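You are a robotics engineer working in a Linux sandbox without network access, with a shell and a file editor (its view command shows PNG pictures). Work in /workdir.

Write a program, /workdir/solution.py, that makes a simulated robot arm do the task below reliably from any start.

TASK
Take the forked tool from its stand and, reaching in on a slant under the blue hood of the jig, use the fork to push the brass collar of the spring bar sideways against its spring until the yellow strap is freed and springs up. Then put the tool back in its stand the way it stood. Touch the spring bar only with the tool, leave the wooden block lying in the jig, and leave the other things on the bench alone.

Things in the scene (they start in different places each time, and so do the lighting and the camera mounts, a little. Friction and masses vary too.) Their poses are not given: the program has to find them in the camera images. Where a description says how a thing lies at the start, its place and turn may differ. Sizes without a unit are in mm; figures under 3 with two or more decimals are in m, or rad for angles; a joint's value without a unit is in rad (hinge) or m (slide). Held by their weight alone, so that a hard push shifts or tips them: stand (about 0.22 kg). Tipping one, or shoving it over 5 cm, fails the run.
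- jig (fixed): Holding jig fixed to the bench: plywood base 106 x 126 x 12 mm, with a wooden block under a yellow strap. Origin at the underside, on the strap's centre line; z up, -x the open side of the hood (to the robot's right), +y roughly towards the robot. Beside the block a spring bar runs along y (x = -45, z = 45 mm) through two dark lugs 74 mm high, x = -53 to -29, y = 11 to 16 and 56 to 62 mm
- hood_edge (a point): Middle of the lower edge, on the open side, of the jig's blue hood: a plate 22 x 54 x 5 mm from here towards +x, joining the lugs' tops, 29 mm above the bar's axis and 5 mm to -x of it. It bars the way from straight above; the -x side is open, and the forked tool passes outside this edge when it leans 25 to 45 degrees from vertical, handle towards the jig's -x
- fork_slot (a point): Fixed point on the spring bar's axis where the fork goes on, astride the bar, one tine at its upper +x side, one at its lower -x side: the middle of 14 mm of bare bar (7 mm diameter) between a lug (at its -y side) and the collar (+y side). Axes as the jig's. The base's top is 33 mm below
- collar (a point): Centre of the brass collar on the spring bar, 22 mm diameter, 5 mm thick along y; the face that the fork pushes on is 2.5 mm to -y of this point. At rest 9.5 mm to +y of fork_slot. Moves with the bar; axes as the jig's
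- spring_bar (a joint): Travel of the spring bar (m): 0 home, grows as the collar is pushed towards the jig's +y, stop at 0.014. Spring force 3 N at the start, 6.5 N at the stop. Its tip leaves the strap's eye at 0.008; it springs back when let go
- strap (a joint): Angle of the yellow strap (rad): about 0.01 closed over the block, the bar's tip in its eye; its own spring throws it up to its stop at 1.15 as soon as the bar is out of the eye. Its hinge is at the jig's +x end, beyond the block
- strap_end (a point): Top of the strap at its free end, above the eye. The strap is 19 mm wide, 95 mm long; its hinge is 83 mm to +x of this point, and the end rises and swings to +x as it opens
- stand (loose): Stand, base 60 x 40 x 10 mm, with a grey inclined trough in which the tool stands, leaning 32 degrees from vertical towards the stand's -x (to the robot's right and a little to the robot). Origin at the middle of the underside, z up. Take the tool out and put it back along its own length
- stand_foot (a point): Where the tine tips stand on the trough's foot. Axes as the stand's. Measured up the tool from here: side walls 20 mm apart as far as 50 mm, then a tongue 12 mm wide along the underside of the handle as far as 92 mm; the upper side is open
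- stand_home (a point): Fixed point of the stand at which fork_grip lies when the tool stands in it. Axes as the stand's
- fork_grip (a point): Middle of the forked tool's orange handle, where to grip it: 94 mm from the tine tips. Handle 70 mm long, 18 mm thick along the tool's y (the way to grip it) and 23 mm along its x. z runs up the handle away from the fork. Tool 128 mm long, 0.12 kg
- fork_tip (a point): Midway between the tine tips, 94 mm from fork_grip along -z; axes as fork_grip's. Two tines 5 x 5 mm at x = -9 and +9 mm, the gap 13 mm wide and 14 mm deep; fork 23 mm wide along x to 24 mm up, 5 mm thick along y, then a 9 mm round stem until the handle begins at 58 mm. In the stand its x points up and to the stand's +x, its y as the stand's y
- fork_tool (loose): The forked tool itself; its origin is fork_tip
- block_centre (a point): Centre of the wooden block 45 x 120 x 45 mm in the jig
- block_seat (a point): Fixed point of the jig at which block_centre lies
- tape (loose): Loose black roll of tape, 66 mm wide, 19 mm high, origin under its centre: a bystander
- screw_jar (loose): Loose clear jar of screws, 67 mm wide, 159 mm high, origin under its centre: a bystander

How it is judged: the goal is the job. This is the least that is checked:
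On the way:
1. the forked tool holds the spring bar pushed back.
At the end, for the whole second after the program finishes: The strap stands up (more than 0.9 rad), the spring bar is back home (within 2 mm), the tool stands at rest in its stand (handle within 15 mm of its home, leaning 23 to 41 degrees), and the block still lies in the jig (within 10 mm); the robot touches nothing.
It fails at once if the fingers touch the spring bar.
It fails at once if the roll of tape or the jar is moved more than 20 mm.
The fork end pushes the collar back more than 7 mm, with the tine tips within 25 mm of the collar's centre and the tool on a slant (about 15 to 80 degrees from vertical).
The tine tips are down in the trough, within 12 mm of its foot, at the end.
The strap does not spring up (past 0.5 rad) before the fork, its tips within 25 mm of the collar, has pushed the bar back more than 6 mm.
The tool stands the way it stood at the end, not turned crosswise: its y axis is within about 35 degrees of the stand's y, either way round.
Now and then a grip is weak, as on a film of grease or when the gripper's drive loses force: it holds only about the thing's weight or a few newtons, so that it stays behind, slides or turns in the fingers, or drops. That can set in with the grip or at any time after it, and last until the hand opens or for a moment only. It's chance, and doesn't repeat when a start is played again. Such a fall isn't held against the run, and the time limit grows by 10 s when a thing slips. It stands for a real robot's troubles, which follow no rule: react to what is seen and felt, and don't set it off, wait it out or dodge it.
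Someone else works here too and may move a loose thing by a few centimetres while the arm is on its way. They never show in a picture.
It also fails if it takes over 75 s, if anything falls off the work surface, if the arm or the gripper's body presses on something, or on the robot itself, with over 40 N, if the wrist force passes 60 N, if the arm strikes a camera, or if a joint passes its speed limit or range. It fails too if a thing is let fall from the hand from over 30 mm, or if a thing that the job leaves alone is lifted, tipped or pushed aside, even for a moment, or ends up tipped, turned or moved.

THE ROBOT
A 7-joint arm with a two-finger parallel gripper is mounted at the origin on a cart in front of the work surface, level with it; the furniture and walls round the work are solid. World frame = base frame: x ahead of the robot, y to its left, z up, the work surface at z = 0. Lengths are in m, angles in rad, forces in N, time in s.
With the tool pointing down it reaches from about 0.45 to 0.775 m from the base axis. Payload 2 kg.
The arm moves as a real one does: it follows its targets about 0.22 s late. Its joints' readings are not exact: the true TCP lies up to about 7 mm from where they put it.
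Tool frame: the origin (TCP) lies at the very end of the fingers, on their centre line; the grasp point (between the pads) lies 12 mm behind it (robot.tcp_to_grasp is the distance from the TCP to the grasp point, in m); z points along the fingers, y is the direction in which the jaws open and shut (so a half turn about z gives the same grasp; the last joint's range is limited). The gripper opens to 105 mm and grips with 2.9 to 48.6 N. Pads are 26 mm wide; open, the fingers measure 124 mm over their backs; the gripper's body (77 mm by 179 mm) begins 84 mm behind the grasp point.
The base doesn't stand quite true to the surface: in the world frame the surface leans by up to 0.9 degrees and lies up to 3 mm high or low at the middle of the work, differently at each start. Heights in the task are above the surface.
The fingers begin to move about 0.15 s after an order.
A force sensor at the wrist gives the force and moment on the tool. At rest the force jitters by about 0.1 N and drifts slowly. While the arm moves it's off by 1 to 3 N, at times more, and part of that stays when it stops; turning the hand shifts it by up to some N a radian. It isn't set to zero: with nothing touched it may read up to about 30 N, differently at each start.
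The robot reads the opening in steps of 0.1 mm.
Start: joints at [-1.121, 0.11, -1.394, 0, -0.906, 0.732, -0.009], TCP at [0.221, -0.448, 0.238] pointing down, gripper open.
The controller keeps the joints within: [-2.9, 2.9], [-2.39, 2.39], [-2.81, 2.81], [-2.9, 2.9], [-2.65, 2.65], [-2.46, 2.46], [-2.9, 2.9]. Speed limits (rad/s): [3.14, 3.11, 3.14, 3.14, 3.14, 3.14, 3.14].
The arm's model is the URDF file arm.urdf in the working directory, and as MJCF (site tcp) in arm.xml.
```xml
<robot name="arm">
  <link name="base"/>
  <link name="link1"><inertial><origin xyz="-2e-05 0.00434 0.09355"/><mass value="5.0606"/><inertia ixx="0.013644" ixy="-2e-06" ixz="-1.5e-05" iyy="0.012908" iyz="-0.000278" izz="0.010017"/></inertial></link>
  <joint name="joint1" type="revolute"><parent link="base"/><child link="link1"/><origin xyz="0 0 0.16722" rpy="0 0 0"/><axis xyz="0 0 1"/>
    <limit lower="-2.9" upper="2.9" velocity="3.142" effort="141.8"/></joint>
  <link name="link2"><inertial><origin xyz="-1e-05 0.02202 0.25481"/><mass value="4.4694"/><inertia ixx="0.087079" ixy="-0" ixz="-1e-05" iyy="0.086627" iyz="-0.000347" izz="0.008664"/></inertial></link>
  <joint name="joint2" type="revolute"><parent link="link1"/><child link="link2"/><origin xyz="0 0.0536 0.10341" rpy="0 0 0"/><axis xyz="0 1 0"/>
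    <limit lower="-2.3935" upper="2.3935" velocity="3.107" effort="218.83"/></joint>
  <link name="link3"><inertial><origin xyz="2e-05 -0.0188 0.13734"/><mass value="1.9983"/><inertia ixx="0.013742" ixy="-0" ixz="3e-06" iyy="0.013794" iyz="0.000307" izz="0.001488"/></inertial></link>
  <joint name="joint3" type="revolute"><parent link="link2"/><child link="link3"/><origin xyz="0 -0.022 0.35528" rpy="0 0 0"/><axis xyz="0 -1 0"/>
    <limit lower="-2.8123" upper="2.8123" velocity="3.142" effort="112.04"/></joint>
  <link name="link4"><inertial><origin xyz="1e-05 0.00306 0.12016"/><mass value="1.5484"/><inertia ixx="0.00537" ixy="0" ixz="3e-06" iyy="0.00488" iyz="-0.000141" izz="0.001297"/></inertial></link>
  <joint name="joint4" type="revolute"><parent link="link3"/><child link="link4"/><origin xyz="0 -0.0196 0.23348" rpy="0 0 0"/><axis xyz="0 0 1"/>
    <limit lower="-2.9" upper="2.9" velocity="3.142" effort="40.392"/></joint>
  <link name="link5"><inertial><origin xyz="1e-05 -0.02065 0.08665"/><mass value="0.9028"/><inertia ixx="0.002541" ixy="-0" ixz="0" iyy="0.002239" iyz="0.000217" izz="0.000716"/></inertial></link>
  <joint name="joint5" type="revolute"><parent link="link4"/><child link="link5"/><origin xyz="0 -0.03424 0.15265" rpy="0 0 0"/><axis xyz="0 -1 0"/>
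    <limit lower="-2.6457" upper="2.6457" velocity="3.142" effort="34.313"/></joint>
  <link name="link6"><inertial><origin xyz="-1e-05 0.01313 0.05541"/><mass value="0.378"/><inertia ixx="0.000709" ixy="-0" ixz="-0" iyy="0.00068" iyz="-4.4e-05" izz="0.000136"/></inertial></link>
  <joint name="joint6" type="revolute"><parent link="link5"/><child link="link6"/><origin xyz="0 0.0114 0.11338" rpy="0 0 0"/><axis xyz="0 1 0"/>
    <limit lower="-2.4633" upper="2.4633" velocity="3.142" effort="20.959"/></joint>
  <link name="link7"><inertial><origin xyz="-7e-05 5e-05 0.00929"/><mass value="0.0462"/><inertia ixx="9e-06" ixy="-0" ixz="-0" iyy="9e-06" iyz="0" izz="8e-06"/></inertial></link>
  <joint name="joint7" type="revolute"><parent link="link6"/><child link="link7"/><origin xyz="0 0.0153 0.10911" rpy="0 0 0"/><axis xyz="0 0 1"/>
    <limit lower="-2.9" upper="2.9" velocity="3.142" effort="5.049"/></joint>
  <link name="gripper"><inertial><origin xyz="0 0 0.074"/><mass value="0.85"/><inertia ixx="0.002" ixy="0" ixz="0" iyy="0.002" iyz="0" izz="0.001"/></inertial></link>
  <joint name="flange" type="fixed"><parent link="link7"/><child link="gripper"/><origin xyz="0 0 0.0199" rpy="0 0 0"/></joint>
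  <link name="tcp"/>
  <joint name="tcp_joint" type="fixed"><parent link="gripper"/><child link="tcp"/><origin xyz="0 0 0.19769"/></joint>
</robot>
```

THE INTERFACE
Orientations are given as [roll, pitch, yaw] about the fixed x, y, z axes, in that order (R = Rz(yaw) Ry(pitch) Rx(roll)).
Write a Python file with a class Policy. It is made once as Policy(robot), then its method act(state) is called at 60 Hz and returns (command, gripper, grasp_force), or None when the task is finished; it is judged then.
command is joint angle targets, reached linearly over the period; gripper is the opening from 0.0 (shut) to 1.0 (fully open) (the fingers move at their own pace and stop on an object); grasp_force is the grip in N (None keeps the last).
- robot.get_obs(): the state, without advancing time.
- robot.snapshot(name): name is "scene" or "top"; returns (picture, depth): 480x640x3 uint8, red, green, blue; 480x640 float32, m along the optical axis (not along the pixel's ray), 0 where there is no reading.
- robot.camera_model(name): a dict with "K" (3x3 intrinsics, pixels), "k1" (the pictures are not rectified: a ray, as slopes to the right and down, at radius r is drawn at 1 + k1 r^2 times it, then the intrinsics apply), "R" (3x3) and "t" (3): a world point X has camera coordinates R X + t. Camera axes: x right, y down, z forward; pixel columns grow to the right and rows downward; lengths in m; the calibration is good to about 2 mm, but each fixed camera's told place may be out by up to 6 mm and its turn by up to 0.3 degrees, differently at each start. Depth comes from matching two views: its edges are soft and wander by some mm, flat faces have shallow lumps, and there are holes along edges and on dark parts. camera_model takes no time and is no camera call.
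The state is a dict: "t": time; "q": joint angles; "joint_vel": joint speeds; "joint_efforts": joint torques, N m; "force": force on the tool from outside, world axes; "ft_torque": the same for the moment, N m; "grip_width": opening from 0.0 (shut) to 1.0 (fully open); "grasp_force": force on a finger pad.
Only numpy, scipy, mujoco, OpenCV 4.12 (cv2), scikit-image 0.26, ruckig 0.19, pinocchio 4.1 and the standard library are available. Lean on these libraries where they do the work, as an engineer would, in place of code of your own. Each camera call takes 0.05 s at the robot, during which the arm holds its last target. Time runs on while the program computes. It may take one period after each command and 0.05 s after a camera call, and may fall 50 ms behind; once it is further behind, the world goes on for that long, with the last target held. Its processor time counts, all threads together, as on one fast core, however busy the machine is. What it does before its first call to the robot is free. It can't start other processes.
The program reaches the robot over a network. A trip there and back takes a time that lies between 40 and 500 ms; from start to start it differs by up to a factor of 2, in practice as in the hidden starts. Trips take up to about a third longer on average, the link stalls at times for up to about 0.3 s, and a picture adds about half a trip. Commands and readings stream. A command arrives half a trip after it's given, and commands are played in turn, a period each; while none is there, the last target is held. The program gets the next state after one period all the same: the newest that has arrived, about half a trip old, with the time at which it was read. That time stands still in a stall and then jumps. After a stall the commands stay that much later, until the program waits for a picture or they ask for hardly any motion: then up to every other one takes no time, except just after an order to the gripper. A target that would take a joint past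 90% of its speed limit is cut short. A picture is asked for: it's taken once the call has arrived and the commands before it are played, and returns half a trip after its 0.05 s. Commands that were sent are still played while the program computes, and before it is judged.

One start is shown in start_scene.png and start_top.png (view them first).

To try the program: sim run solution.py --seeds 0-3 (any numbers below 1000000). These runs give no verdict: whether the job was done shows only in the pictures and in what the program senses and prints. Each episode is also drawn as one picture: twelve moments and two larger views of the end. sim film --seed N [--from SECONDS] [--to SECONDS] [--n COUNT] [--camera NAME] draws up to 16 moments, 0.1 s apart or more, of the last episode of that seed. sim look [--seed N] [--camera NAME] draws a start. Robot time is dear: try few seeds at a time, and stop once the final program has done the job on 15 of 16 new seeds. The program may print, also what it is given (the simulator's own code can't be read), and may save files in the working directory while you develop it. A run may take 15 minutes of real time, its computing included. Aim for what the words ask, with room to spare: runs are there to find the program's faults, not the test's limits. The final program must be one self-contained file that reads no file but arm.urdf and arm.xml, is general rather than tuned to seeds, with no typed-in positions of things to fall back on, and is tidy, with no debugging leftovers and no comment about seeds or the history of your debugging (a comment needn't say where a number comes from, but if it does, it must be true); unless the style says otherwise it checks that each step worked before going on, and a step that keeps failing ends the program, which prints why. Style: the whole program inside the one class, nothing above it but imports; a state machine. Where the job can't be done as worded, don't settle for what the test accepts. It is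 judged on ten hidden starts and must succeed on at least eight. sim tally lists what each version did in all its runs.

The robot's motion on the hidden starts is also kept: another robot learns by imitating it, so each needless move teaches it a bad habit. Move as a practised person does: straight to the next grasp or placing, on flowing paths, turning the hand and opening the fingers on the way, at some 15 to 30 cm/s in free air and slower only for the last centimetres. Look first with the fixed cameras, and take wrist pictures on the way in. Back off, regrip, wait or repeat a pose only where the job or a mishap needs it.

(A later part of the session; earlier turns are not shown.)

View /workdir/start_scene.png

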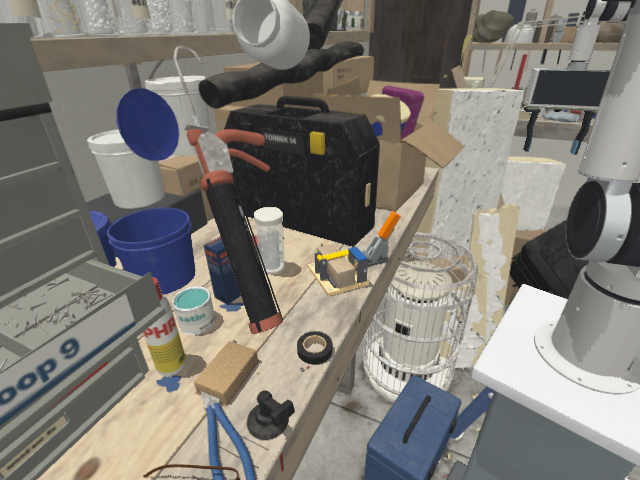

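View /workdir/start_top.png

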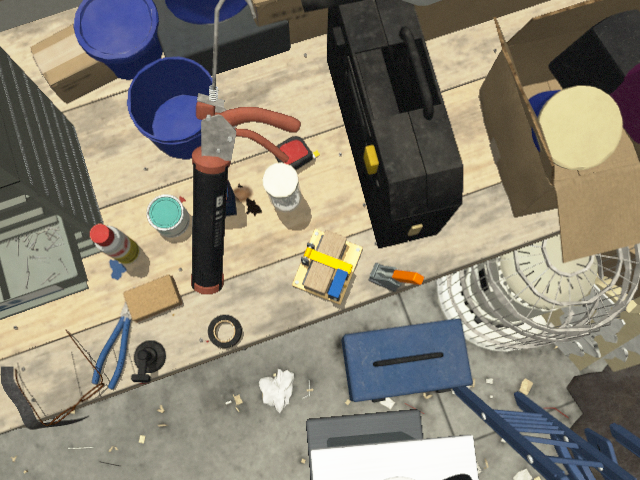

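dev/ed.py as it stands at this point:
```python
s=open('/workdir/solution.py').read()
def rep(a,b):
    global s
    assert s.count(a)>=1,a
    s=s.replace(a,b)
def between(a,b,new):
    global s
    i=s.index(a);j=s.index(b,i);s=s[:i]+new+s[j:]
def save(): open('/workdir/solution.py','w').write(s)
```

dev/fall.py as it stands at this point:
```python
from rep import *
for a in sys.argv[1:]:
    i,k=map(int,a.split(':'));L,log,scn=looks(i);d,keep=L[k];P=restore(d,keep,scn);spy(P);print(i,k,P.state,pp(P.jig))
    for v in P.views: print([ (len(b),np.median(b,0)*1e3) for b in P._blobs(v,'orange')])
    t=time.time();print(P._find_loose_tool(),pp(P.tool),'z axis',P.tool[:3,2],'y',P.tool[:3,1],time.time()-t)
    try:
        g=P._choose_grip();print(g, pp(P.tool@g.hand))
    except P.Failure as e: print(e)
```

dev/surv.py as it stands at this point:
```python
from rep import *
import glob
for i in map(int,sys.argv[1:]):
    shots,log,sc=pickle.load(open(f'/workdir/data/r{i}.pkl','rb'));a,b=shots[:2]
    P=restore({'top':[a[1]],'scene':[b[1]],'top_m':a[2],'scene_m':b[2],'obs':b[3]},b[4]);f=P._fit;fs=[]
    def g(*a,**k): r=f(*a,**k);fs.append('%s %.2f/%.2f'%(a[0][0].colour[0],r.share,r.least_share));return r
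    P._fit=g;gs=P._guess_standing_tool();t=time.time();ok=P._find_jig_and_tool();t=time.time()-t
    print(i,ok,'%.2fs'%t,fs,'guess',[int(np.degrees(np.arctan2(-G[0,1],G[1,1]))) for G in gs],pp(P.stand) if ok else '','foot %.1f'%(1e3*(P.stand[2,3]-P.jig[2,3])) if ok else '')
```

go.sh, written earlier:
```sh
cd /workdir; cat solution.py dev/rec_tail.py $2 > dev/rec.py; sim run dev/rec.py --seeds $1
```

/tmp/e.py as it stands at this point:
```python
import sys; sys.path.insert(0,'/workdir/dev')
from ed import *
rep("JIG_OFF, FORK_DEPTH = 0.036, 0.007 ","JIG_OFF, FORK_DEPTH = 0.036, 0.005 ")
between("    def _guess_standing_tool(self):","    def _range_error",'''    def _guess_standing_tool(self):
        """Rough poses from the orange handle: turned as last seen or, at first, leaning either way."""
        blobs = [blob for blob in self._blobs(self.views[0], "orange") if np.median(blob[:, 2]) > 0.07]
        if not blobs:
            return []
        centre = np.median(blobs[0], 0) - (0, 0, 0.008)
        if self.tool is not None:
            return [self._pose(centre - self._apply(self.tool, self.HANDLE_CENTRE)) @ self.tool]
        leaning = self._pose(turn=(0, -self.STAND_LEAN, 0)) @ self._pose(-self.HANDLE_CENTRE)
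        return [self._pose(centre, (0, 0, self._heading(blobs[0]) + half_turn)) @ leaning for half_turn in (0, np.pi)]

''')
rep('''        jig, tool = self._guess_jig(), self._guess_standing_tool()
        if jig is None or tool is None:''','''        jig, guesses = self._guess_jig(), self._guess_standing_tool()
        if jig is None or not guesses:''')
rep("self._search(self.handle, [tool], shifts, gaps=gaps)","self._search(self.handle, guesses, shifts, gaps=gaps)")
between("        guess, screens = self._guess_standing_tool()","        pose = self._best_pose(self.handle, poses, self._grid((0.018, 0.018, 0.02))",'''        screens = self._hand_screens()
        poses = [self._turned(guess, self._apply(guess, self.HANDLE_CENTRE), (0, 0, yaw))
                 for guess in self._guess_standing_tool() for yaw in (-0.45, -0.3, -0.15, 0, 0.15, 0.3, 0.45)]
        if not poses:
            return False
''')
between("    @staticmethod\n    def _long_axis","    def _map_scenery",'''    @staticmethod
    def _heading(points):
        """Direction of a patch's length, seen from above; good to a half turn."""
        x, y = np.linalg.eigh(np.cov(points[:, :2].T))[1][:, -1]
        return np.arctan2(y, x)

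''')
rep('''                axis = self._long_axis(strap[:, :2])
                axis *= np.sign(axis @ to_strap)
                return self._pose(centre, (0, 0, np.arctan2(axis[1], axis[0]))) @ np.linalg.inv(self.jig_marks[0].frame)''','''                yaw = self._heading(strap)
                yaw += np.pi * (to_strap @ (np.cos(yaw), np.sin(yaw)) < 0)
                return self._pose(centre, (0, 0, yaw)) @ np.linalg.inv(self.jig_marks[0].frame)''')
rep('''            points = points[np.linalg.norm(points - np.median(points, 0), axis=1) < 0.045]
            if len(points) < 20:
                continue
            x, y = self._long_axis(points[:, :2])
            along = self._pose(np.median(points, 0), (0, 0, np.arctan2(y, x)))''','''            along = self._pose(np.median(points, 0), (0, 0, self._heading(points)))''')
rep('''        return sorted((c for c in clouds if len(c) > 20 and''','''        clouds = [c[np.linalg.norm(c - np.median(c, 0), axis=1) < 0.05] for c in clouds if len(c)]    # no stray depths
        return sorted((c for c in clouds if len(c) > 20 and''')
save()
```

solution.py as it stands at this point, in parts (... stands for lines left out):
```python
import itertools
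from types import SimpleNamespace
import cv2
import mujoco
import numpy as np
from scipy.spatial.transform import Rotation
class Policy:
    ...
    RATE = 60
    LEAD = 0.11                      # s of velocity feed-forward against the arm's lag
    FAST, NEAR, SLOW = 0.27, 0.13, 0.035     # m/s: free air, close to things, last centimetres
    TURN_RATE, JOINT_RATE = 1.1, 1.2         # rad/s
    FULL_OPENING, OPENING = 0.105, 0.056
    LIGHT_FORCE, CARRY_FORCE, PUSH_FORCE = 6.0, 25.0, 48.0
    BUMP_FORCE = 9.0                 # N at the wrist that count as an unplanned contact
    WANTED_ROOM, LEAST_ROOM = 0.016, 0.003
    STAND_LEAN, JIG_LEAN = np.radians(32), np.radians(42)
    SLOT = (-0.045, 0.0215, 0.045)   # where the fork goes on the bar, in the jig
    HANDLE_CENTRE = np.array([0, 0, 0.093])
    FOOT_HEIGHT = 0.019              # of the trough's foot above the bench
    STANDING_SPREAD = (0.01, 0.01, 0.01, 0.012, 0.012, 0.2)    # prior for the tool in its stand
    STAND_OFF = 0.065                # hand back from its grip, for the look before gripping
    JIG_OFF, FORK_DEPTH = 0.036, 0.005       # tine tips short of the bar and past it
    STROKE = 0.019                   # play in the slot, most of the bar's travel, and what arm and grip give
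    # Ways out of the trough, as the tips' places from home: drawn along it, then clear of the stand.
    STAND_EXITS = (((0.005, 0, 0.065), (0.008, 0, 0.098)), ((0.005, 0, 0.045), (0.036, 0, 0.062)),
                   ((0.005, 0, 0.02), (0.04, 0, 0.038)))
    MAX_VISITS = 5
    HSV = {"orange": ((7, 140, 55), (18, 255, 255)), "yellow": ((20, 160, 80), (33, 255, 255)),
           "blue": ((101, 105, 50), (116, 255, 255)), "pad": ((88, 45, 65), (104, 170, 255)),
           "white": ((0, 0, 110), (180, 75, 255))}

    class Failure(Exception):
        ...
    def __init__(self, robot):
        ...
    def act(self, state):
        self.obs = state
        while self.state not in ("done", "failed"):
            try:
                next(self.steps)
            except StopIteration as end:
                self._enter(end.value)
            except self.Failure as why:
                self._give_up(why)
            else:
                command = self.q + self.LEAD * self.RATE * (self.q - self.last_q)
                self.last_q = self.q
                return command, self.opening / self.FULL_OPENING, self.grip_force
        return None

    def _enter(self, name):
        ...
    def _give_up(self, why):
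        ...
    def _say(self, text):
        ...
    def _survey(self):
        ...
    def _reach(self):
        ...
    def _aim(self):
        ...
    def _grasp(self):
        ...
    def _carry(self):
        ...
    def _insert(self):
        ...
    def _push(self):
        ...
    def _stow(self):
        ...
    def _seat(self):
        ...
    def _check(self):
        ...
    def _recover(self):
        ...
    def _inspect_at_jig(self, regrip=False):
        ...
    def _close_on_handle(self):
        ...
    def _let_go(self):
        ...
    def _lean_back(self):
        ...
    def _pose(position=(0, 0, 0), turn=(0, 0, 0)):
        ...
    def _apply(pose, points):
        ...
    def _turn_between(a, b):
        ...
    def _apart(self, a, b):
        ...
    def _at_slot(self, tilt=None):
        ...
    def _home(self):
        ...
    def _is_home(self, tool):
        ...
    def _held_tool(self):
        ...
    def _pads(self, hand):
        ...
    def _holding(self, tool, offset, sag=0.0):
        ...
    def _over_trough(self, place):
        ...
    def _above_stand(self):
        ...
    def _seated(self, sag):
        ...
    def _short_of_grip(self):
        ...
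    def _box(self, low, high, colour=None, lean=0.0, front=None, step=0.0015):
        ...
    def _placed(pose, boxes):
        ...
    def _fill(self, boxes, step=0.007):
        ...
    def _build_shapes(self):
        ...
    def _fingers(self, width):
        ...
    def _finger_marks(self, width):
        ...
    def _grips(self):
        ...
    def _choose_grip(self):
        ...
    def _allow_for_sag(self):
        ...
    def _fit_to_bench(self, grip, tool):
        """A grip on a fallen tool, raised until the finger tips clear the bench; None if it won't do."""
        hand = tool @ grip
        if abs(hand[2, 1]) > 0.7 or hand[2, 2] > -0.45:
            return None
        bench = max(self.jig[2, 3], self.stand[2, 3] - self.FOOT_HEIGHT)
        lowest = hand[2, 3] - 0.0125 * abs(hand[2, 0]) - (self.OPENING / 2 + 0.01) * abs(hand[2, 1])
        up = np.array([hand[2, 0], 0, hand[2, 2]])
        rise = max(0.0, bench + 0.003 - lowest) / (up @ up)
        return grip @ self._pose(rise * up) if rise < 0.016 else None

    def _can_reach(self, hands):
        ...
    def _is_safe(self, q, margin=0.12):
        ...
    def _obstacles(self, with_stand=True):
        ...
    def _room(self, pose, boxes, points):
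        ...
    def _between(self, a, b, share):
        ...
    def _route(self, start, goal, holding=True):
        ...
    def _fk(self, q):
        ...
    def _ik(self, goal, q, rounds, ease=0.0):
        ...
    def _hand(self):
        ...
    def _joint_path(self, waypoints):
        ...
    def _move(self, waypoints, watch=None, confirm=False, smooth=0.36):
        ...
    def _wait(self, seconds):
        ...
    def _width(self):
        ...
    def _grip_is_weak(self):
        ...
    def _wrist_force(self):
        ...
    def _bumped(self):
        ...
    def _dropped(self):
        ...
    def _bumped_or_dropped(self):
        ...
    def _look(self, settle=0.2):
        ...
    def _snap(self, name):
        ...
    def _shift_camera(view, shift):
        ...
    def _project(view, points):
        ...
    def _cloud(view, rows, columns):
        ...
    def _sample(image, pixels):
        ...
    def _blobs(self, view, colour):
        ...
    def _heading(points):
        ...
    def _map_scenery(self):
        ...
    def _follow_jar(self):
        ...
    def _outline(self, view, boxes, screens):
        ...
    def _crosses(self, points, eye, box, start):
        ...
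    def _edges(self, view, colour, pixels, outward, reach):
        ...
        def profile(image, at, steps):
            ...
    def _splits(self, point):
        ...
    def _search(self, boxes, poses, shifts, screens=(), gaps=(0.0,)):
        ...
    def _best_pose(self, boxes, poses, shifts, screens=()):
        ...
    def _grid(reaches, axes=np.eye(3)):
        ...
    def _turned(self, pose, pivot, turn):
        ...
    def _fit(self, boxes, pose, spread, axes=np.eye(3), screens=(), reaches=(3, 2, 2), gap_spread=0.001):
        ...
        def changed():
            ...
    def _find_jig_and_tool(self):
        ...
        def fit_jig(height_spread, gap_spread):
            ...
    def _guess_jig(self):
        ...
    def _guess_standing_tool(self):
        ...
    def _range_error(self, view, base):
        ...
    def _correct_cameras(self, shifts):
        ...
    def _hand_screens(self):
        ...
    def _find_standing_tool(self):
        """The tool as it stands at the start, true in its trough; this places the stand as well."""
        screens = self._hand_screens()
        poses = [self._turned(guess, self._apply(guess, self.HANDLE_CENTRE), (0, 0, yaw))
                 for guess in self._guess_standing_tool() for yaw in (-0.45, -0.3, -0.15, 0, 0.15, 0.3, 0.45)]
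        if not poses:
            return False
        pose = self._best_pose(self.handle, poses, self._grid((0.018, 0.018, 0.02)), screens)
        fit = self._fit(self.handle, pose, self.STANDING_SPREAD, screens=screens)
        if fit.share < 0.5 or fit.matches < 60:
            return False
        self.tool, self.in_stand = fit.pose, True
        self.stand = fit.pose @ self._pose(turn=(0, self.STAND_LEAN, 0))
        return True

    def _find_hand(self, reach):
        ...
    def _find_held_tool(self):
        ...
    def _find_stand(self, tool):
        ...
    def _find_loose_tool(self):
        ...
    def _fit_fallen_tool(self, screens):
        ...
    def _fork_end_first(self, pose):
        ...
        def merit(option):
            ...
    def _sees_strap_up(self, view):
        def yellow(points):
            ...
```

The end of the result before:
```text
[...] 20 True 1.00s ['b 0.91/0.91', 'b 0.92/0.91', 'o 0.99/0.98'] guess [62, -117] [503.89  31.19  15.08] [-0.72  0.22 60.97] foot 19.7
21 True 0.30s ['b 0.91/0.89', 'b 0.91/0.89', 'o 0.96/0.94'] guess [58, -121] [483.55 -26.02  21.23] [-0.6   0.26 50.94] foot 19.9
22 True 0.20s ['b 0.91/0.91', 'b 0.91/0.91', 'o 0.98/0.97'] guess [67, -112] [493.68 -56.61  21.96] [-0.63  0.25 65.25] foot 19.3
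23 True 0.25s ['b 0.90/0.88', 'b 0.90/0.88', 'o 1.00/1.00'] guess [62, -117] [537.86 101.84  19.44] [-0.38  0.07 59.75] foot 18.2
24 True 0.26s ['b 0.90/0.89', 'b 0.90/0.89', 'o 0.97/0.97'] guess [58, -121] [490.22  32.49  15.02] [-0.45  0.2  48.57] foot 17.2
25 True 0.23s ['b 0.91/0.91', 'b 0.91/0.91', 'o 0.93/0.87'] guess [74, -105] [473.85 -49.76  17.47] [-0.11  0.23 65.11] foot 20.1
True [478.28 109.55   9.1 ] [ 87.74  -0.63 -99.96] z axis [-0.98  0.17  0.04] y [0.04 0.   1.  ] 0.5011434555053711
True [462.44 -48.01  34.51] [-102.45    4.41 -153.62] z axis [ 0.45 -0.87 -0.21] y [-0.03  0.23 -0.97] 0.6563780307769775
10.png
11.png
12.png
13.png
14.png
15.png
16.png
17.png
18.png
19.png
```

```bash
cd /workdir && sed -i 's/if fit.share < 0.5 or fit.matches < 60:/if fit.share < 0.6 or fit.matches < 60:/' solution.py && cat > dev/hook3.py <<'EOF'

_Rec = Policy
class Policy(_Rec):
    # development only: falsify the stand's remembered place, as if someone had moved it
    def _enter(s, n):
        if n in ('reach', 'stow') and n not in s.visits:
            d = (-0.025, 0.022, 0) if n == 'reach' else (-0.02, -0.028, 0)
            M = s._pose(d) @ s._turned(np.eye(4), s.stand[:3, 3], (0, 0, .17 if n == 'reach' else -.15))
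            s.stand = M @ s.stand
            if n == 'reach': s.tool = M @ s.tool
        super()._enter(n)
EOF
bash dev/go.sh 32,33 dev/hook3.py; awk 'length>120{print FILENAME":"FNR": "length}' solution.py
```

```text
seed 32: ran (21.67 s, 2.15 s of it while the program computed)
  peaks (forces smoothed over 0.04 s; joint_speed as a share of its limit): {'wrist_N': 6.02, 'joint_speed': 0.24}
  printed:
          fit blue   [498.6 208.    5.6] [ 0.1  0.1 78.1] gap -2.0 n 328 sh 0.90
          fit blue   [498.5 208.1   5.8] [ 0.1  0.1 78.1] gap -0.1 n 328 sh 0.90
      1.5 -> reach   (max dF in survey 0.0)
      1.5 s reach: grip across 23 mm, with 59 mm of room
      4.4 -> aim   (max dF in reach 3.8)
          fit dark   [421.2  37.2 170.7] [147.6  13.1 161.3] gap 1.3 n 596 sh 0.73
      5.5 s aim: things have been moved
      5.5 s aim: grip across 23 mm, with 49 mm of room
      5.5 -> grasp   (max dF in aim 2.8)
      7.6 -> carry   (max dF in grasp 2.1)
          held (np.float64(3.0), np.float64(2.9)) tip in hand [21.8 -1.6 97.2] shift [-8.  10.2  6.9] [ 0.2  1.  -0.1]
     10.1 -> insert   (max dF in carry 3.3)
     11.6 -> push   (max dF in insert 1.9)
     13.1 -> stow   (max dF in push 5.8)
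          fit dark   [416.6 -21.  197. ] [147.7  11.9 145.6] gap 0.1 n 521 sh 0.89
          fit orange [441.7  24.2 112.2] [ -2.4 -31.4  63.1] gap 0.4 n 97 sh 1.00
          fit orange [441.1  24.5 112.2] [ -1.9 -31.4  63.1] gap 0.4 n 97 sh 1.00
          held (np.float64(1.8), np.float64(0.1)) tip in hand [22.7 -0.2 96.7] shift [-7.8 12.6  4.9] [ 0.2  1.1 -0.5]
          fit grey   [485.1  87.4  25.7] [-1.4  0.6 68.3] gap -0.4 n 243 sh 0.89
     15.8 s stow: the stand has been moved by 35 mm
     15.8 -> seat   (max dF in stow 6.5)
     19.0 -> check   (max dF in seat 2.4)
          fit orange [484.   85.9  24.9] [ -2.  -30.2  69.7] gap 0.2 n 191 sh 0.99
          fit grey   [485.2  87.6  25.8] [-1.4  0.6 67.8] gap -0.2 n 170 sh 0.92
     20.0 -> done   (max dF in check 1.8)
     20.0 s done: the strap is up and the tool is back in its stand
    saved 26
seed 33: ran (21.47 s, 1.31 s of it while the program computed)
  peaks (forces smoothed over 0.04 s; joint_speed as a share of its limit): {'wrist_N': 6.62, 'joint_speed': 0.27}
  printed:
          fit blue   [489.6 225.2   0.2] [ 0.3  0.1 79.4] gap -1.0 n 329 sh 0.91
          fit blue   [489.6 225.3   0.1] [ 0.3  0.1 79.4] gap -0.0 n 329 sh 0.91
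      0.6 -> reach   (max dF in survey 0.0)
      0.6 s reach: grip across 23 mm, with 55 mm of room
      3.2 -> aim   (max dF in reach 3.8)
      4.4 s aim: things have been moved
      4.4 s aim: grip across 23 mm, with 67 mm of room
      4.4 -> grasp   (max dF in aim 1.9)
      6.3 -> carry   (max dF in grasp 1.7)
          held (np.float64(2.0), np.float64(0.1)) tip in hand [27.9 -1.5 97.5] shift [-5.6 -1.8  2.7] [-0.   0.2 -0.1]
      9.2 -> insert   (max dF in carry 6.2)
     10.7 -> push   (max dF in insert 2.1)
     12.2 -> stow   (max dF in push 5.7)
          fit dark   [ 383.4 -104.2  191.4] [148.1  12.7 120.5] gap -1.7 n 435 sh 0.82
          fit orange [425.3 -73.5 105.4] [ -0.9 -31.1  38.3] gap -0.2 n 100 sh 1.00
          fit orange [424.6 -72.7 105.3] [  0.  -31.1  38.3] gap -0.2 n 100 sh 1.00
          held (np.float64(3.2), np.float64(0.1)) tip in hand [25.  -0.1 97.3] shift [-8.5  4.7 -0.6] [ 0.3  1.3 -0.1]
          fit grey   [481.4 -24.8  19.5] [-0.9  0.7 45.9] gap -0.3 n 256 sh 0.88
     15.5 s stow: the stand has been moved by 34 mm
     15.5 -> seat   (max dF in stow 5.6)
     18.6 -> check   (max dF in seat 2.7)
          fit orange [482.7 -26.2  18.9] [ -2.8 -30.5  46.3] gap -0.1 n 200 sh 0.96
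          fit grey   [481.8 -24.5  19.4] [-0.9  0.7 44.5] gap -0.1 n 195 sh 0.86
     19.7 -> done   (max dF in check 3.3)
     19.7 s done: the strap is up and the tool is back in its stand
    saved 27
seed 32 drawn, picture: /workdir/pics/film_34_32.png
seed 33 drawn, picture: /workdir/pics/film_34_33.png
2 run
solution.py:474: 126
solution.py:486: 124
solution.py:769: 125
solution.py:864: 122
solution.py:972: 122
solution.py:1026: 123
solution.py:1034: 122
solution.py:1037: 123
```

```bash
cd /workdir && for n in 474 486 769 864 972 1026 1034 1037; do sed -n "${n}p" solution.py; done; sed -n 100,320p solution.py; sed -n 462,505p solution.py
```

```text
            at_jig = [self._at_slot(tilt) @ self._pose((0, 0, up)) for up in (-self.FORK_DEPTH, 0.02, 0.054) if self.in_stand]
                    grip = SimpleNamespace(hand=hand, taken=hand, sag=0.0, width=width, tilt=tilt, drawn=drawn, clear=clear)
            near = (np.linalg.norm((self.scenery - before)[:, :2], axis=1) < 0.045) & (self.scenery[:, 2] < before[2] + 0.02)
                    window = cv2.getRectSubPix(view.masks[colour], tuple(size + 2 * span), tuple(corner + (size - 1) / 2))
        ring = np.array([(r * np.cos(a), r * np.sin(a), 0) for r in (0.09, 0.105, 0.12) for a in np.arange(0, 6.28, 0.1)])
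            poses = [self._turned(expected, self._pads(hand), angle * axes[:, 1]) for angle in np.arange(-1.2, 1.25, 0.12)]
        if self._apart(expected, fit.pose)[1] < 0.045:       # not turned: the angle it was gripped at is the better guide
            fit = self._fit(self.handle, unturned, (0.01, 0.003, 0.01, 0.008, 0.012, 0.008), axes, screens, reaches=(2, 2))
        self.state = "failed"

    def _say(self, text):
        print(f"{self.obs['t']:5.1f} s {self.state}: {text}")

    # ---------------------------------------------------------------- states

    def _survey(self):
        """Find the jig, the tool and whatever stands in the way."""
        yield from self._look(settle=0)
        if not self._find_jig_and_tool():
            self._say("the jig or the tool is not to be seen")
            return "survey"
        self.scenery = self._map_scenery()
        self._follow_jar()
        return "reach"

    def _reach(self):
        """Choose a grip that has room all through the job, and go to just short of it."""
        self.grip = self._choose_grip()
        self.opening = self.OPENING
        yield from self._move(self._route(self._hand(), self._short_of_grip(), holding=False))
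        return "aim"

    def _aim(self):
        """Look at hand and tool together: the tool may have been moved meanwhile."""
        yield from self._look()
        if not self._find_hand(reach=0.018):
            self._say("the hand is not to be seen")
            return "aim"
        expected = self._short_of_grip()
        if not (self._find_loose_tool() if self.disturbed else self._find_standing_tool()):
            self._say("the tool is not to be seen")
            return "aim"
        if self._follow_jar() or self._apart(expected, self._short_of_grip())[0] > 0.012:
            self._say("things have been moved")
            self.grip = self._choose_grip()
            if self._apart(self._hand(), self._short_of_grip())[1] > 0.5:
                return "reach"
        return "grasp"

    def _grasp(self):
        goal = self.tool @ self.grip.hand
        start = self._short_of_grip()
        path = [(goal @ self._pose((0, 0, -0.05)), self.NEAR),
                (goal @ self._pose((0, 0, -0.012)), self.NEAR), (goal, 2 * self.SLOW)]
        if self._apart(self._hand(), start)[0] > 0.02:
            path = self._route(self._hand(), start, holding=False) + path
        if (yield from self._move(path, self._bumped)) or not (yield from self._close_on_handle()):
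            self._say("the fingers did not close on the handle")
            yield from self._let_go()
            yield from self._move([(start, self.NEAR)])
            return "aim"
        self.disturbed = True
        if not self.in_stand:
            self.exit = [(self._pose((0, 0, 0.06)) @ goal, self.NEAR)]
            return "stow"
        self.exit = [(self._holding(self.tool, (0.003, 0, 0.01)), 2 * self.SLOW),
                     (self._holding(self.tool, self.grip.drawn), self.NEAR), (self._above_stand(), self.FAST)]
        return "carry"

    def _carry(self):
        """Draw the tool, bring its tips to just short of the bar, and see how it lies in the hand."""
        goal = self._holding(self._at_slot(), (0, 0, self.JIG_OFF))
        lead_in = self._holding(self._at_slot(), (-0.004, 0, self.JIG_OFF + 0.018))
        path = self.exit + self._route(self.exit[-1][0], lead_in) + [(goal, self.NEAR)]
        mishap = yield from self._move(path, self._dropped)
        return "recover" if mishap else (yield from self._inspect_at_jig())

    def _insert(self):
        """Slide the fork astride the bar."""
        slot = self._at_slot()
        path = [(self._holding(slot, (0, 0, self.JIG_OFF - 0.008)), 2 * self.SLOW),
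                (self._holding(slot, (0, 0, 0.012)), 2 * self.SLOW),
                (self._holding(slot, (0, 0, -self.FORK_DEPTH)), self.SLOW)]
        mishap = yield from self._move(path, self._bumped_or_dropped, confirm=True)
        if not mishap:
            return "push"
        self._say(mishap)
        yield from self._move([(self._holding(slot, (0, 0, self.JIG_OFF)), self.NEAR)], smooth=0.15)
        return (yield from self._inspect_at_jig())

    def _push(self):
        """Push the collar back until the strap is seen standing up."""
        slot = self._at_slot()
        self.grip_force = self.PUSH_FORCE
        for stroke in (self.STROKE, self.STROKE + 0.003):
            yield from self._move([(self._holding(slot, (0, stroke, -self.FORK_DEPTH)), self.SLOW)])
            yield from self._wait(0.25)
            self.strap_up = self._sees_strap_up(self._snap("top"))
            self.obs = self.robot.get_obs()
            if self.strap_up or not 2.5 < self._wrist_force() < 14:    # else held, but not far enough
                break
        self.exit = [(self._holding(slot, (0, 0.002, -self.FORK_DEPTH)), 1.5 * self.SLOW),
                     (self._holding(slot, (0, 0, 0.012)), 2 * self.SLOW),
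                     (self._holding(slot, (0, 0, self.JIG_OFF)), self.NEAR)]
        if self.strap_up:
            self.exit.append((self._holding(slot, (-0.004, 0, self.JIG_OFF + 0.018)), self.NEAR))
            return "stow"
        self._say(f"the strap has not sprung up at {self._wrist_force():.1f} N")
        yield from self._move(self.exit)
        return (yield from self._inspect_at_jig(regrip=True))

    def _stow(self):
        """Bring the tool in line above the trough, and look at both."""
        self._allow_for_sag()
        start = self.exit[-1][0] if self.exit else self._hand()
        mishap = yield from self._move(self.exit + self._route(start, self._above_stand()), self._dropped)
        self.exit = []
        self.grip_force = self.CARRY_FORCE
        if mishap:
            return "recover"
        yield from self._look()
        if self._find_held_tool() is None:
            return "recover"
        self._follow_jar()
        if not self._find_stand(self._held_tool()):
            self._say("the stand is not to be seen")
            return "stow"
        self._allow_for_sag()
        home = self._home()
        tips = (np.linalg.inv(home) @ self._held_tool())[:3, 3]
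        if tips[0] < 0.002 and tips[2] < 0.104:          # they could catch under the tongue
            self.exit = [(self._pose((0.104 - tips[2]) * home[:3, 2]) @ self._hand(), self.NEAR)]
        distance, angle = self._apart(self._held_tool(), self._above_stand() @ np.linalg.inv(self.grip.hand))
        if distance > 0.05 or angle > 0.35:
            return "stow"
        if distance > 0.009 or self.exit:
            self.exit.append((self._above_stand(), self.NEAR))
        return "seat"

    def _seat(self):
        """Lower the tool along the trough, let go and draw the hand back."""
        home, sag = self._home(), self.grip.sag
        path = self.exit + [(self._over_trough(self.grip.drawn), self.NEAR),
                            (self._over_trough((0.003, 0, 0.016)), self.NEAR), (self._seated(sag), self.SLOW)]
        mishap = yield from self._move(path, self._bumped_or_dropped, confirm=True)
        if not mishap and sag:
            yield from self._lean_back()
        if not mishap and (sag or self._grip_is_weak() or self._wrist_force() > self.BUMP_FORCE / 2):
            yield from self._look()
            if self._find_held_tool() is not None and not self._is_home(self._held_tool()):
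                mishap = "the tool has missed the trough"
        self.grip_force = self.CARRY_FORCE
        if mishap:
            self._say(mishap)
            if self._dropped():
                return "recover"
            self.exit = [(self._pose(self.grip.clear[2] * home[:3, 2]) @ self._hand(), self.NEAR)]
            return "stow"
        yield from self._let_go()
        self.tool = home
        yield from self._move([(self._hand() @ self._pose((0, 0, -self.STAND_OFF)), self.NEAR)])
        return "check"

    def _check(self):
        """Finish if all is as it should be; otherwise take the tool again."""
        yield from self._look()
        if not self._find_loose_tool():
            raise self.Failure("the tool is nowhere on the bench")
        self.strap_up = self._sees_strap_up(self.views[0])
        if not self.in_stand:
            self._say("the tool is not in its stand")
            return "reach"
        if self.strap_up:
            return "done"
        self.grip = self._choose_grip()
        return "grasp" if self._apart(self._hand(), self._short_of_grip())[1] < 0.5 else "reach"

    def _recover(self):
        """The tool has left the fingers: open them clear of it and look for it."""
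        self._say("the tool has left the hand")
        self.opening, self.grip_force = self.OPENING, self.CARRY_FORCE
        yield from self._move([(self._hand() @ self._pose((0, 0, -0.03)), self.NEAR)])
        return "check"

    def _inspect_at_jig(self, regrip=False):
        """Shared ending of the states that leave the fork before the slot: which state is next?"""
        yield from self._look()
        slip = self._find_held_tool()
        if slip is None:
            return "recover"
        self.strap_up = self._sees_strap_up(self.views[0])
        if slip[0] > 0.008 or slip[1] > 0.12 or self._grip_is_weak():
            self._say(f"weak grip: {self.obs['grasp_force']:.0f} N, slid {1e3 * slip[0]:.0f} mm, "
                      f"turned {np.degrees(slip[1]):.0f} degrees")
        elif not (regrip or self.strap_up):
            return "insert"
        self.exit = [(self._pose(0.02 * self._at_slot()[:3, 2]) @ self._hand(), self.NEAR)]
        return "stow"

    def _close_on_handle(self):
        """Shut the fingers, once more if they lack force. Returns whether they hold the handle."""
        for attempt in range(2):
            if attempt:
                self._say("weak grip")
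                yield from self._let_go()
            self.opening, self.grip_force = 0.0, self.CARRY_FORCE
            for _ in range(int(1.5 * self.RATE)):
                yield
                on_handle = abs(self._width() - self.grip.width) < 0.003
                if self._dropped() or (on_handle and not self._grip_is_weak()):
                    return on_handle
            if not on_handle:
                break
        return False

    def _let_go(self):
        self.opening = self.OPENING
        yield from self._wait(0.3)

    def _lean_back(self):
        """With its tips on the trough's foot, let a sagged tool pivot in a light grip until it lies home."""
        self.grip_force = self.LIGHT_FORCE
        now, path = self._hand(), []
        for sag in np.linspace(self.grip.sag, 0, 4)[1:]:
            hand = self._seated(sag)
            path.append((self._turned(hand, self._pads(hand), self._turn_between(hand, now)), 2 * self.SLOW))
        yield from self._move(path)

    # ---------------------------------------------------------------- places and shapes
        half_turn = self._pose(turn=(0, 0, np.pi))
        tools = [self.tool] if self.in_stand else [self.tool, self.tool @ half_turn]
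        best = None
        now = self._hand()
        for tilt, far_way, (hand, width), tool in itertools.product((0, 0.11), (False, True), self._grips(), tools):
            if (self._apart(now, tool @ hand)[1] > self._apart(now, tool @ hand @ half_turn)[1]) != far_way:
                hand = hand @ half_turn
            if not self.in_stand:
                hand = self._fit_to_bench(hand, tool)
            if hand is None:
                continue
            taking = tool @ hand
            at_jig = [self._at_slot(tilt) @ self._pose((0, 0, up)) for up in (-self.FORK_DEPTH, 0.02, 0.054) if self.in_stand]
            hands = [taking @ self._pose((0, 0, -self.STAND_OFF)), taking] + [t @ hand for t in [self._home()] + at_jig]
            room = 0.002 + 2 * self._room(taking, self._fingers(self.OPENING), others if self.in_stand else obstacles)
            for pose in hands:
                if best is None or room > best[0]:
                    room = min(room, self._room(pose, self.bulk, obstacles))
            for drawn, clear in self.STAND_EXITS:
                if best is not None and (room < best[0] + 0.002 or best[0] >= self.WANTED_ROOM):
                    break
                out = [self._home() @ self._pose(place) @ hand for place in (drawn, clear)]
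                least = min([room] + [self._room(pose, self.bulk + self._fingers(width), others) for pose in out])
                if (best is None or least > best[0] + 0.002) and self._can_reach(hands[:3] + out + hands[:2:-1]):
                    grip = SimpleNamespace(hand=hand, taken=hand, sag=0.0, width=width, tilt=tilt, drawn=drawn, clear=clear)
                    best = least, grip, tool
            if best is not None and best[0] >= self.WANTED_ROOM:
                break
        if best is None or best[0] < self.LEAST_ROOM:
            raise self.Failure("no grip on the tool keeps the hand clear of the things around")
        self.tool = best[2]
        self._say(f"grip across {1e3 * best[1].width:.0f} mm, with {1e3 * best[0]:.0f} mm of room")
        return best[1]

    def _allow_for_sag(self):
        """A tool that has swung down in the fingers would do so again if the hand were turned to
        make up for it. Leave it hanging on its way into the trough, as far as there is room."""
        sag = min(self._turn_between(self.grip.hand, self.grip.taken)[1], self.STAND_LEAN)
        for self.grip.sag in (sag, sag / 2, 0.0) if sag > 0.045 else (0.0,):
            hands = self._above_stand(), self._over_trough(self.grip.drawn), self._seated(self.grip.sag)
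            if min(self._room(hand, self.bulk, self.scenery) for hand in hands) > 0:
                return
        raise self.Failure("there is no room to put the tool back as it is held")
```

```bash
cd /workdir && python3 dev/plan.py | cut -c1-60 > /tmp/before.txt; cat > /tmp/e.py <<'EOF'
import sys; sys.path.insert(0,'/workdir/dev')
from ed import *
between("        best = None\n        now = self._hand()\n","    def _allow_for_sag",'''        now, home = self._hand(), self._home()
        best, to_beat = None, self.LEAST_ROOM
        for tilt, far_way, (hand, width), tool in itertools.product((0, 0.11), (False, True), self._grips(), tools):
            if (self._apart(now, tool @ hand)[1] > self._apart(now, tool @ hand @ half_turn)[1]) != far_way:
                hand = hand @ half_turn
            if not self.in_stand:
                hand = self._fit_to_bench(hand, tool)
            if hand is None:
                continue
            taking = [tool @ hand @ self._pose((0, 0, -self.STAND_OFF)), tool @ hand, home @ hand]
            heights = (self.JIG_OFF + 0.018, 0.02, -self.FORK_DEPTH) if self.in_stand else ()
            at_jig = [self._at_slot(tilt) @ self._pose((0, 0, height)) @ hand for height in heights]
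            finger_room = self._room(tool @ hand, self._fingers(self.OPENING), others if self.in_stand else obstacles)
            room = 0.002 + 2 * finger_room       # the fingers are placed more exactly than the housing
            for pose in taking + at_jig:
                if room > to_beat:
                    room = min(room, self._room(pose, self.bulk, obstacles))
            for drawn, clear in self.STAND_EXITS:
                if room <= to_beat:
                    break
                out = [home @ self._pose(place) @ hand for place in (drawn, clear)]
                least = min([room] + [self._room(pose, self.bulk + self._fingers(width), others) for pose in out])
                if least > to_beat and self._can_reach(taking + out + at_jig):
                    best = SimpleNamespace(hand=hand, taken=hand, sag=0.0, width=width, tilt=tilt,
                                           drawn=drawn, clear=clear, room=least, tool=tool)
                    to_beat = least + 0.002 if least < self.WANTED_ROOM else np.inf
            if to_beat == np.inf:
                break
        if best is None:
            raise self.Failure("no grip on the tool keeps the hand clear of the things around")
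        self.tool = best.tool
        self._say(f"grip across {1e3 * best.width:.0f} mm, with {1e3 * best.room:.0f} mm of room")
        return best

''')
rep('''            near = (np.linalg.norm((self.scenery - before)[:, :2], axis=1) < 0.045) & (self.scenery[:, 2] < before[2] + 0.02)
''','''            offsets = self.scenery - before
            near = (np.linalg.norm(offsets[:, :2], axis=1) < 0.045) & (offsets[:, 2] < 0.02)
''')
rep('''cv2.getRectSubPix(view.masks[colour], tuple(size + 2 * span), tuple(corner + (size - 1) / 2))''','''cv2.getRectSubPix(view.masks[colour], tuple(size + 2 * span),
                                               tuple(corner + (size - 1) / 2))''')
rep('''        ring = np.array([(r * np.cos(a), r * np.sin(a), 0) for r in (0.09, 0.105, 0.12) for a in np.arange(0, 6.28, 0.1)])
        points = base + ring
''','''        points = base + [(r * np.cos(a), r * np.sin(a), 0)
                         for r in (0.09, 0.105, 0.12) for a in np.arange(0, 2 * np.pi, 0.1)]
''')
rep('''angle * axes[:, 1]) for angle in np.arange(-1.2, 1.25, 0.12)]''','''angle * axes[:, 1])
                     for angle in np.linspace(-1.2, 1.2, 21)]''')
rep('''            return None
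        if self._apart(expected, fit.pose)[1] < 0.045:       # not turned: the angle it was gripped at is the better guide
''','''            self._say("the tool is felt but not seen")
            return 0.0, 0.0
        if self._apart(expected, fit.pose)[1] < 0.045:    # not turned: the angle at gripping is the better guide
''')
rep('''            fit = self._fit(self.handle, unturned, (0.01, 0.003, 0.01, 0.008, 0.012, 0.008), axes, screens, reaches=(2, 2))
''','''            spread = spread[:4] + (0.012,) + spread[5:]
            fit = self._fit(self.handle, unturned, spread, axes, screens, reaches=(2, 2))
''')
rep('''    def _grasp(self):
''','''    def _grasp(self):
        """Go in along the fingers and grip the handle."""
''')
rep("    # Ways out of the trough, as the tips' places from home: drawn along it, then clear of the stand.","    # Ways out of the trough, as the tips' places from home: drawn along it, then clear of the stand.\n    # The lower ones leave by its open side when there is no room higher up.")
save()
EOF
python3 /tmp/e.py; python3 dev/plan.py | cut -c1-60 | diff - /tmp/before.txt; awk 'length>120{print FNR": "length}' solution.py; python3 -m pyflakes solution.py 2>&1 | head; python3 - <<'EOF'
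import re
s=open('/workdir/solution.py').read()
for n in set(re.findall(r'def (\w+)',s))|set(re.findall(r'self\.(\w+)',s))|set(re.findall(r'\b[A-Z_]{4,}\b',s)):
    if len(re.findall(r'\b'+n+r'\b',s))<2: print('once',n)
print([l.strip() for l in s.splitlines() if '#' in l and '----' not in l])
EOF
python3 dev/fall.py 18:3 | tail -5; python3 dev/surv.py 13 25; wc -l solution.py
```

```text
once _check
once _reach
once _aim
once MORPH_BLACKHAT
once __init__
once _stow
once _insert
once _grasp
once INTER_LINEAR
once act
once _recover
once INTER_NEAREST
once TM_CCORR
once _seat
once _carry
once _push
["LEAD = 0.11                      # s of velocity feed-forward against the arm's lag", 'FAST, NEAR, SLOW = 0.27, 0.13, 0.035     # m/s: free air, close to things, last centimetres', 'TURN_RATE, JOINT_RATE = 1.1, 1.2         # rad/s', 'BUMP_FORCE = 9.0                 # N at the wrist that count as an unplanned contact', 'SLOT = (-0.045, 0.0215, 0.045)   # where the fork goes on the bar, in the jig', "FOOT_HEIGHT = 0.019              # of the trough's foot above the bench", 'STANDING_SPREAD = (0.01, 0.01, 0.01, 0.012, 0.012, 0.2)    # prior for the tool in its stand', 'STAND_OFF = 0.065                # hand back from its grip, for the look before gripping', 'JIG_OFF, FORK_DEPTH = 0.036, 0.005       # tine tips short of the bar and past it', "STROKE = 0.019                   # play in the slot, most of the bar's travel, and what arm and grip give", "# Ways out of the trough, as the tips' places from home: drawn along it, then clear of the stand.", '# The lower ones leave by its open side when there is no room higher up.', 'self.hand_shift, self.hand_twist = np.eye(4), np.eye(4)    # seen hand = shift @ fk @ twist', 'self.camera_shifts = {"top": np.zeros(3), "scene": np.zeros(3)}    # make their rays meet', "self.grip = None             # grip.hand is the hand's pose in the tool now, grip.taken at gripping", 'self.exit = []               # waypoints that lead the tool out of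 where it is', 'if self.strap_up or not 2.5 < self._wrist_force() < 14:    # else held, but not far enough', 'if tips[0] < 0.002 and tips[2] < 0.104:          # they could catch under the tongue', 'room = 0.002 + 2 * finger_room       # the fingers are placed more exactly than the housing', 'clouds = [c[np.linalg.norm(c - np.median(c, 0), axis=1) < 0.05] for c in clouds if len(c)]    # no stray depths', 'clouds.append(points[behind < points @ other.R[2] + other.t[2] + 0.04])    # else seen through', 'if colour == "light":      # bordered by a thin dark seam', 'if self._apart(expected, fit.pose)[1] < 0.045:    # not turned: the angle at gripping is the better guide', 'if angle < 0.07:             # the tool standing in it showed its turn more exactly']
       [ 0.71, -0.  , -0.71,  0.11],
       [ 0.  ,  0.  ,  0.  ,  1.  ]]), sag=0.0, width=0.023, tilt=0, drawn=(0.005, 0, 0.065), clear=(0.008, 0, 0.098), room=np.float64(0.04602092077461537), tool=array([[-0.17,  0.04, -0.98,  0.48],
       [-0.98,  0.  ,  0.17,  0.11],
       [ 0.01,  1.  ,  0.04,  0.01],
       [ 0.  ,  0.  ,  0.  ,  1.  ]])) [374.15 127.88  13.27] [-179.15   42.74  170.62]
13 True 0.30s ['b 0.53/0.14', 'o 0.96/0.93', 'b 0.52/0.12', 'o 0.96/0.93'] guess [61, -118] [490.49  47.2   27.53] [-0.36  0.51 61.83] foot 21.1
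25 True 0.24s ['b 0.91/0.91', 'b 0.91/0.91', 'o 0.93/0.87'] guess [74, -105] [473.85 -49.76  17.47] [-0.11  0.23 65.11] foot 20.1
1117 solution.py
```

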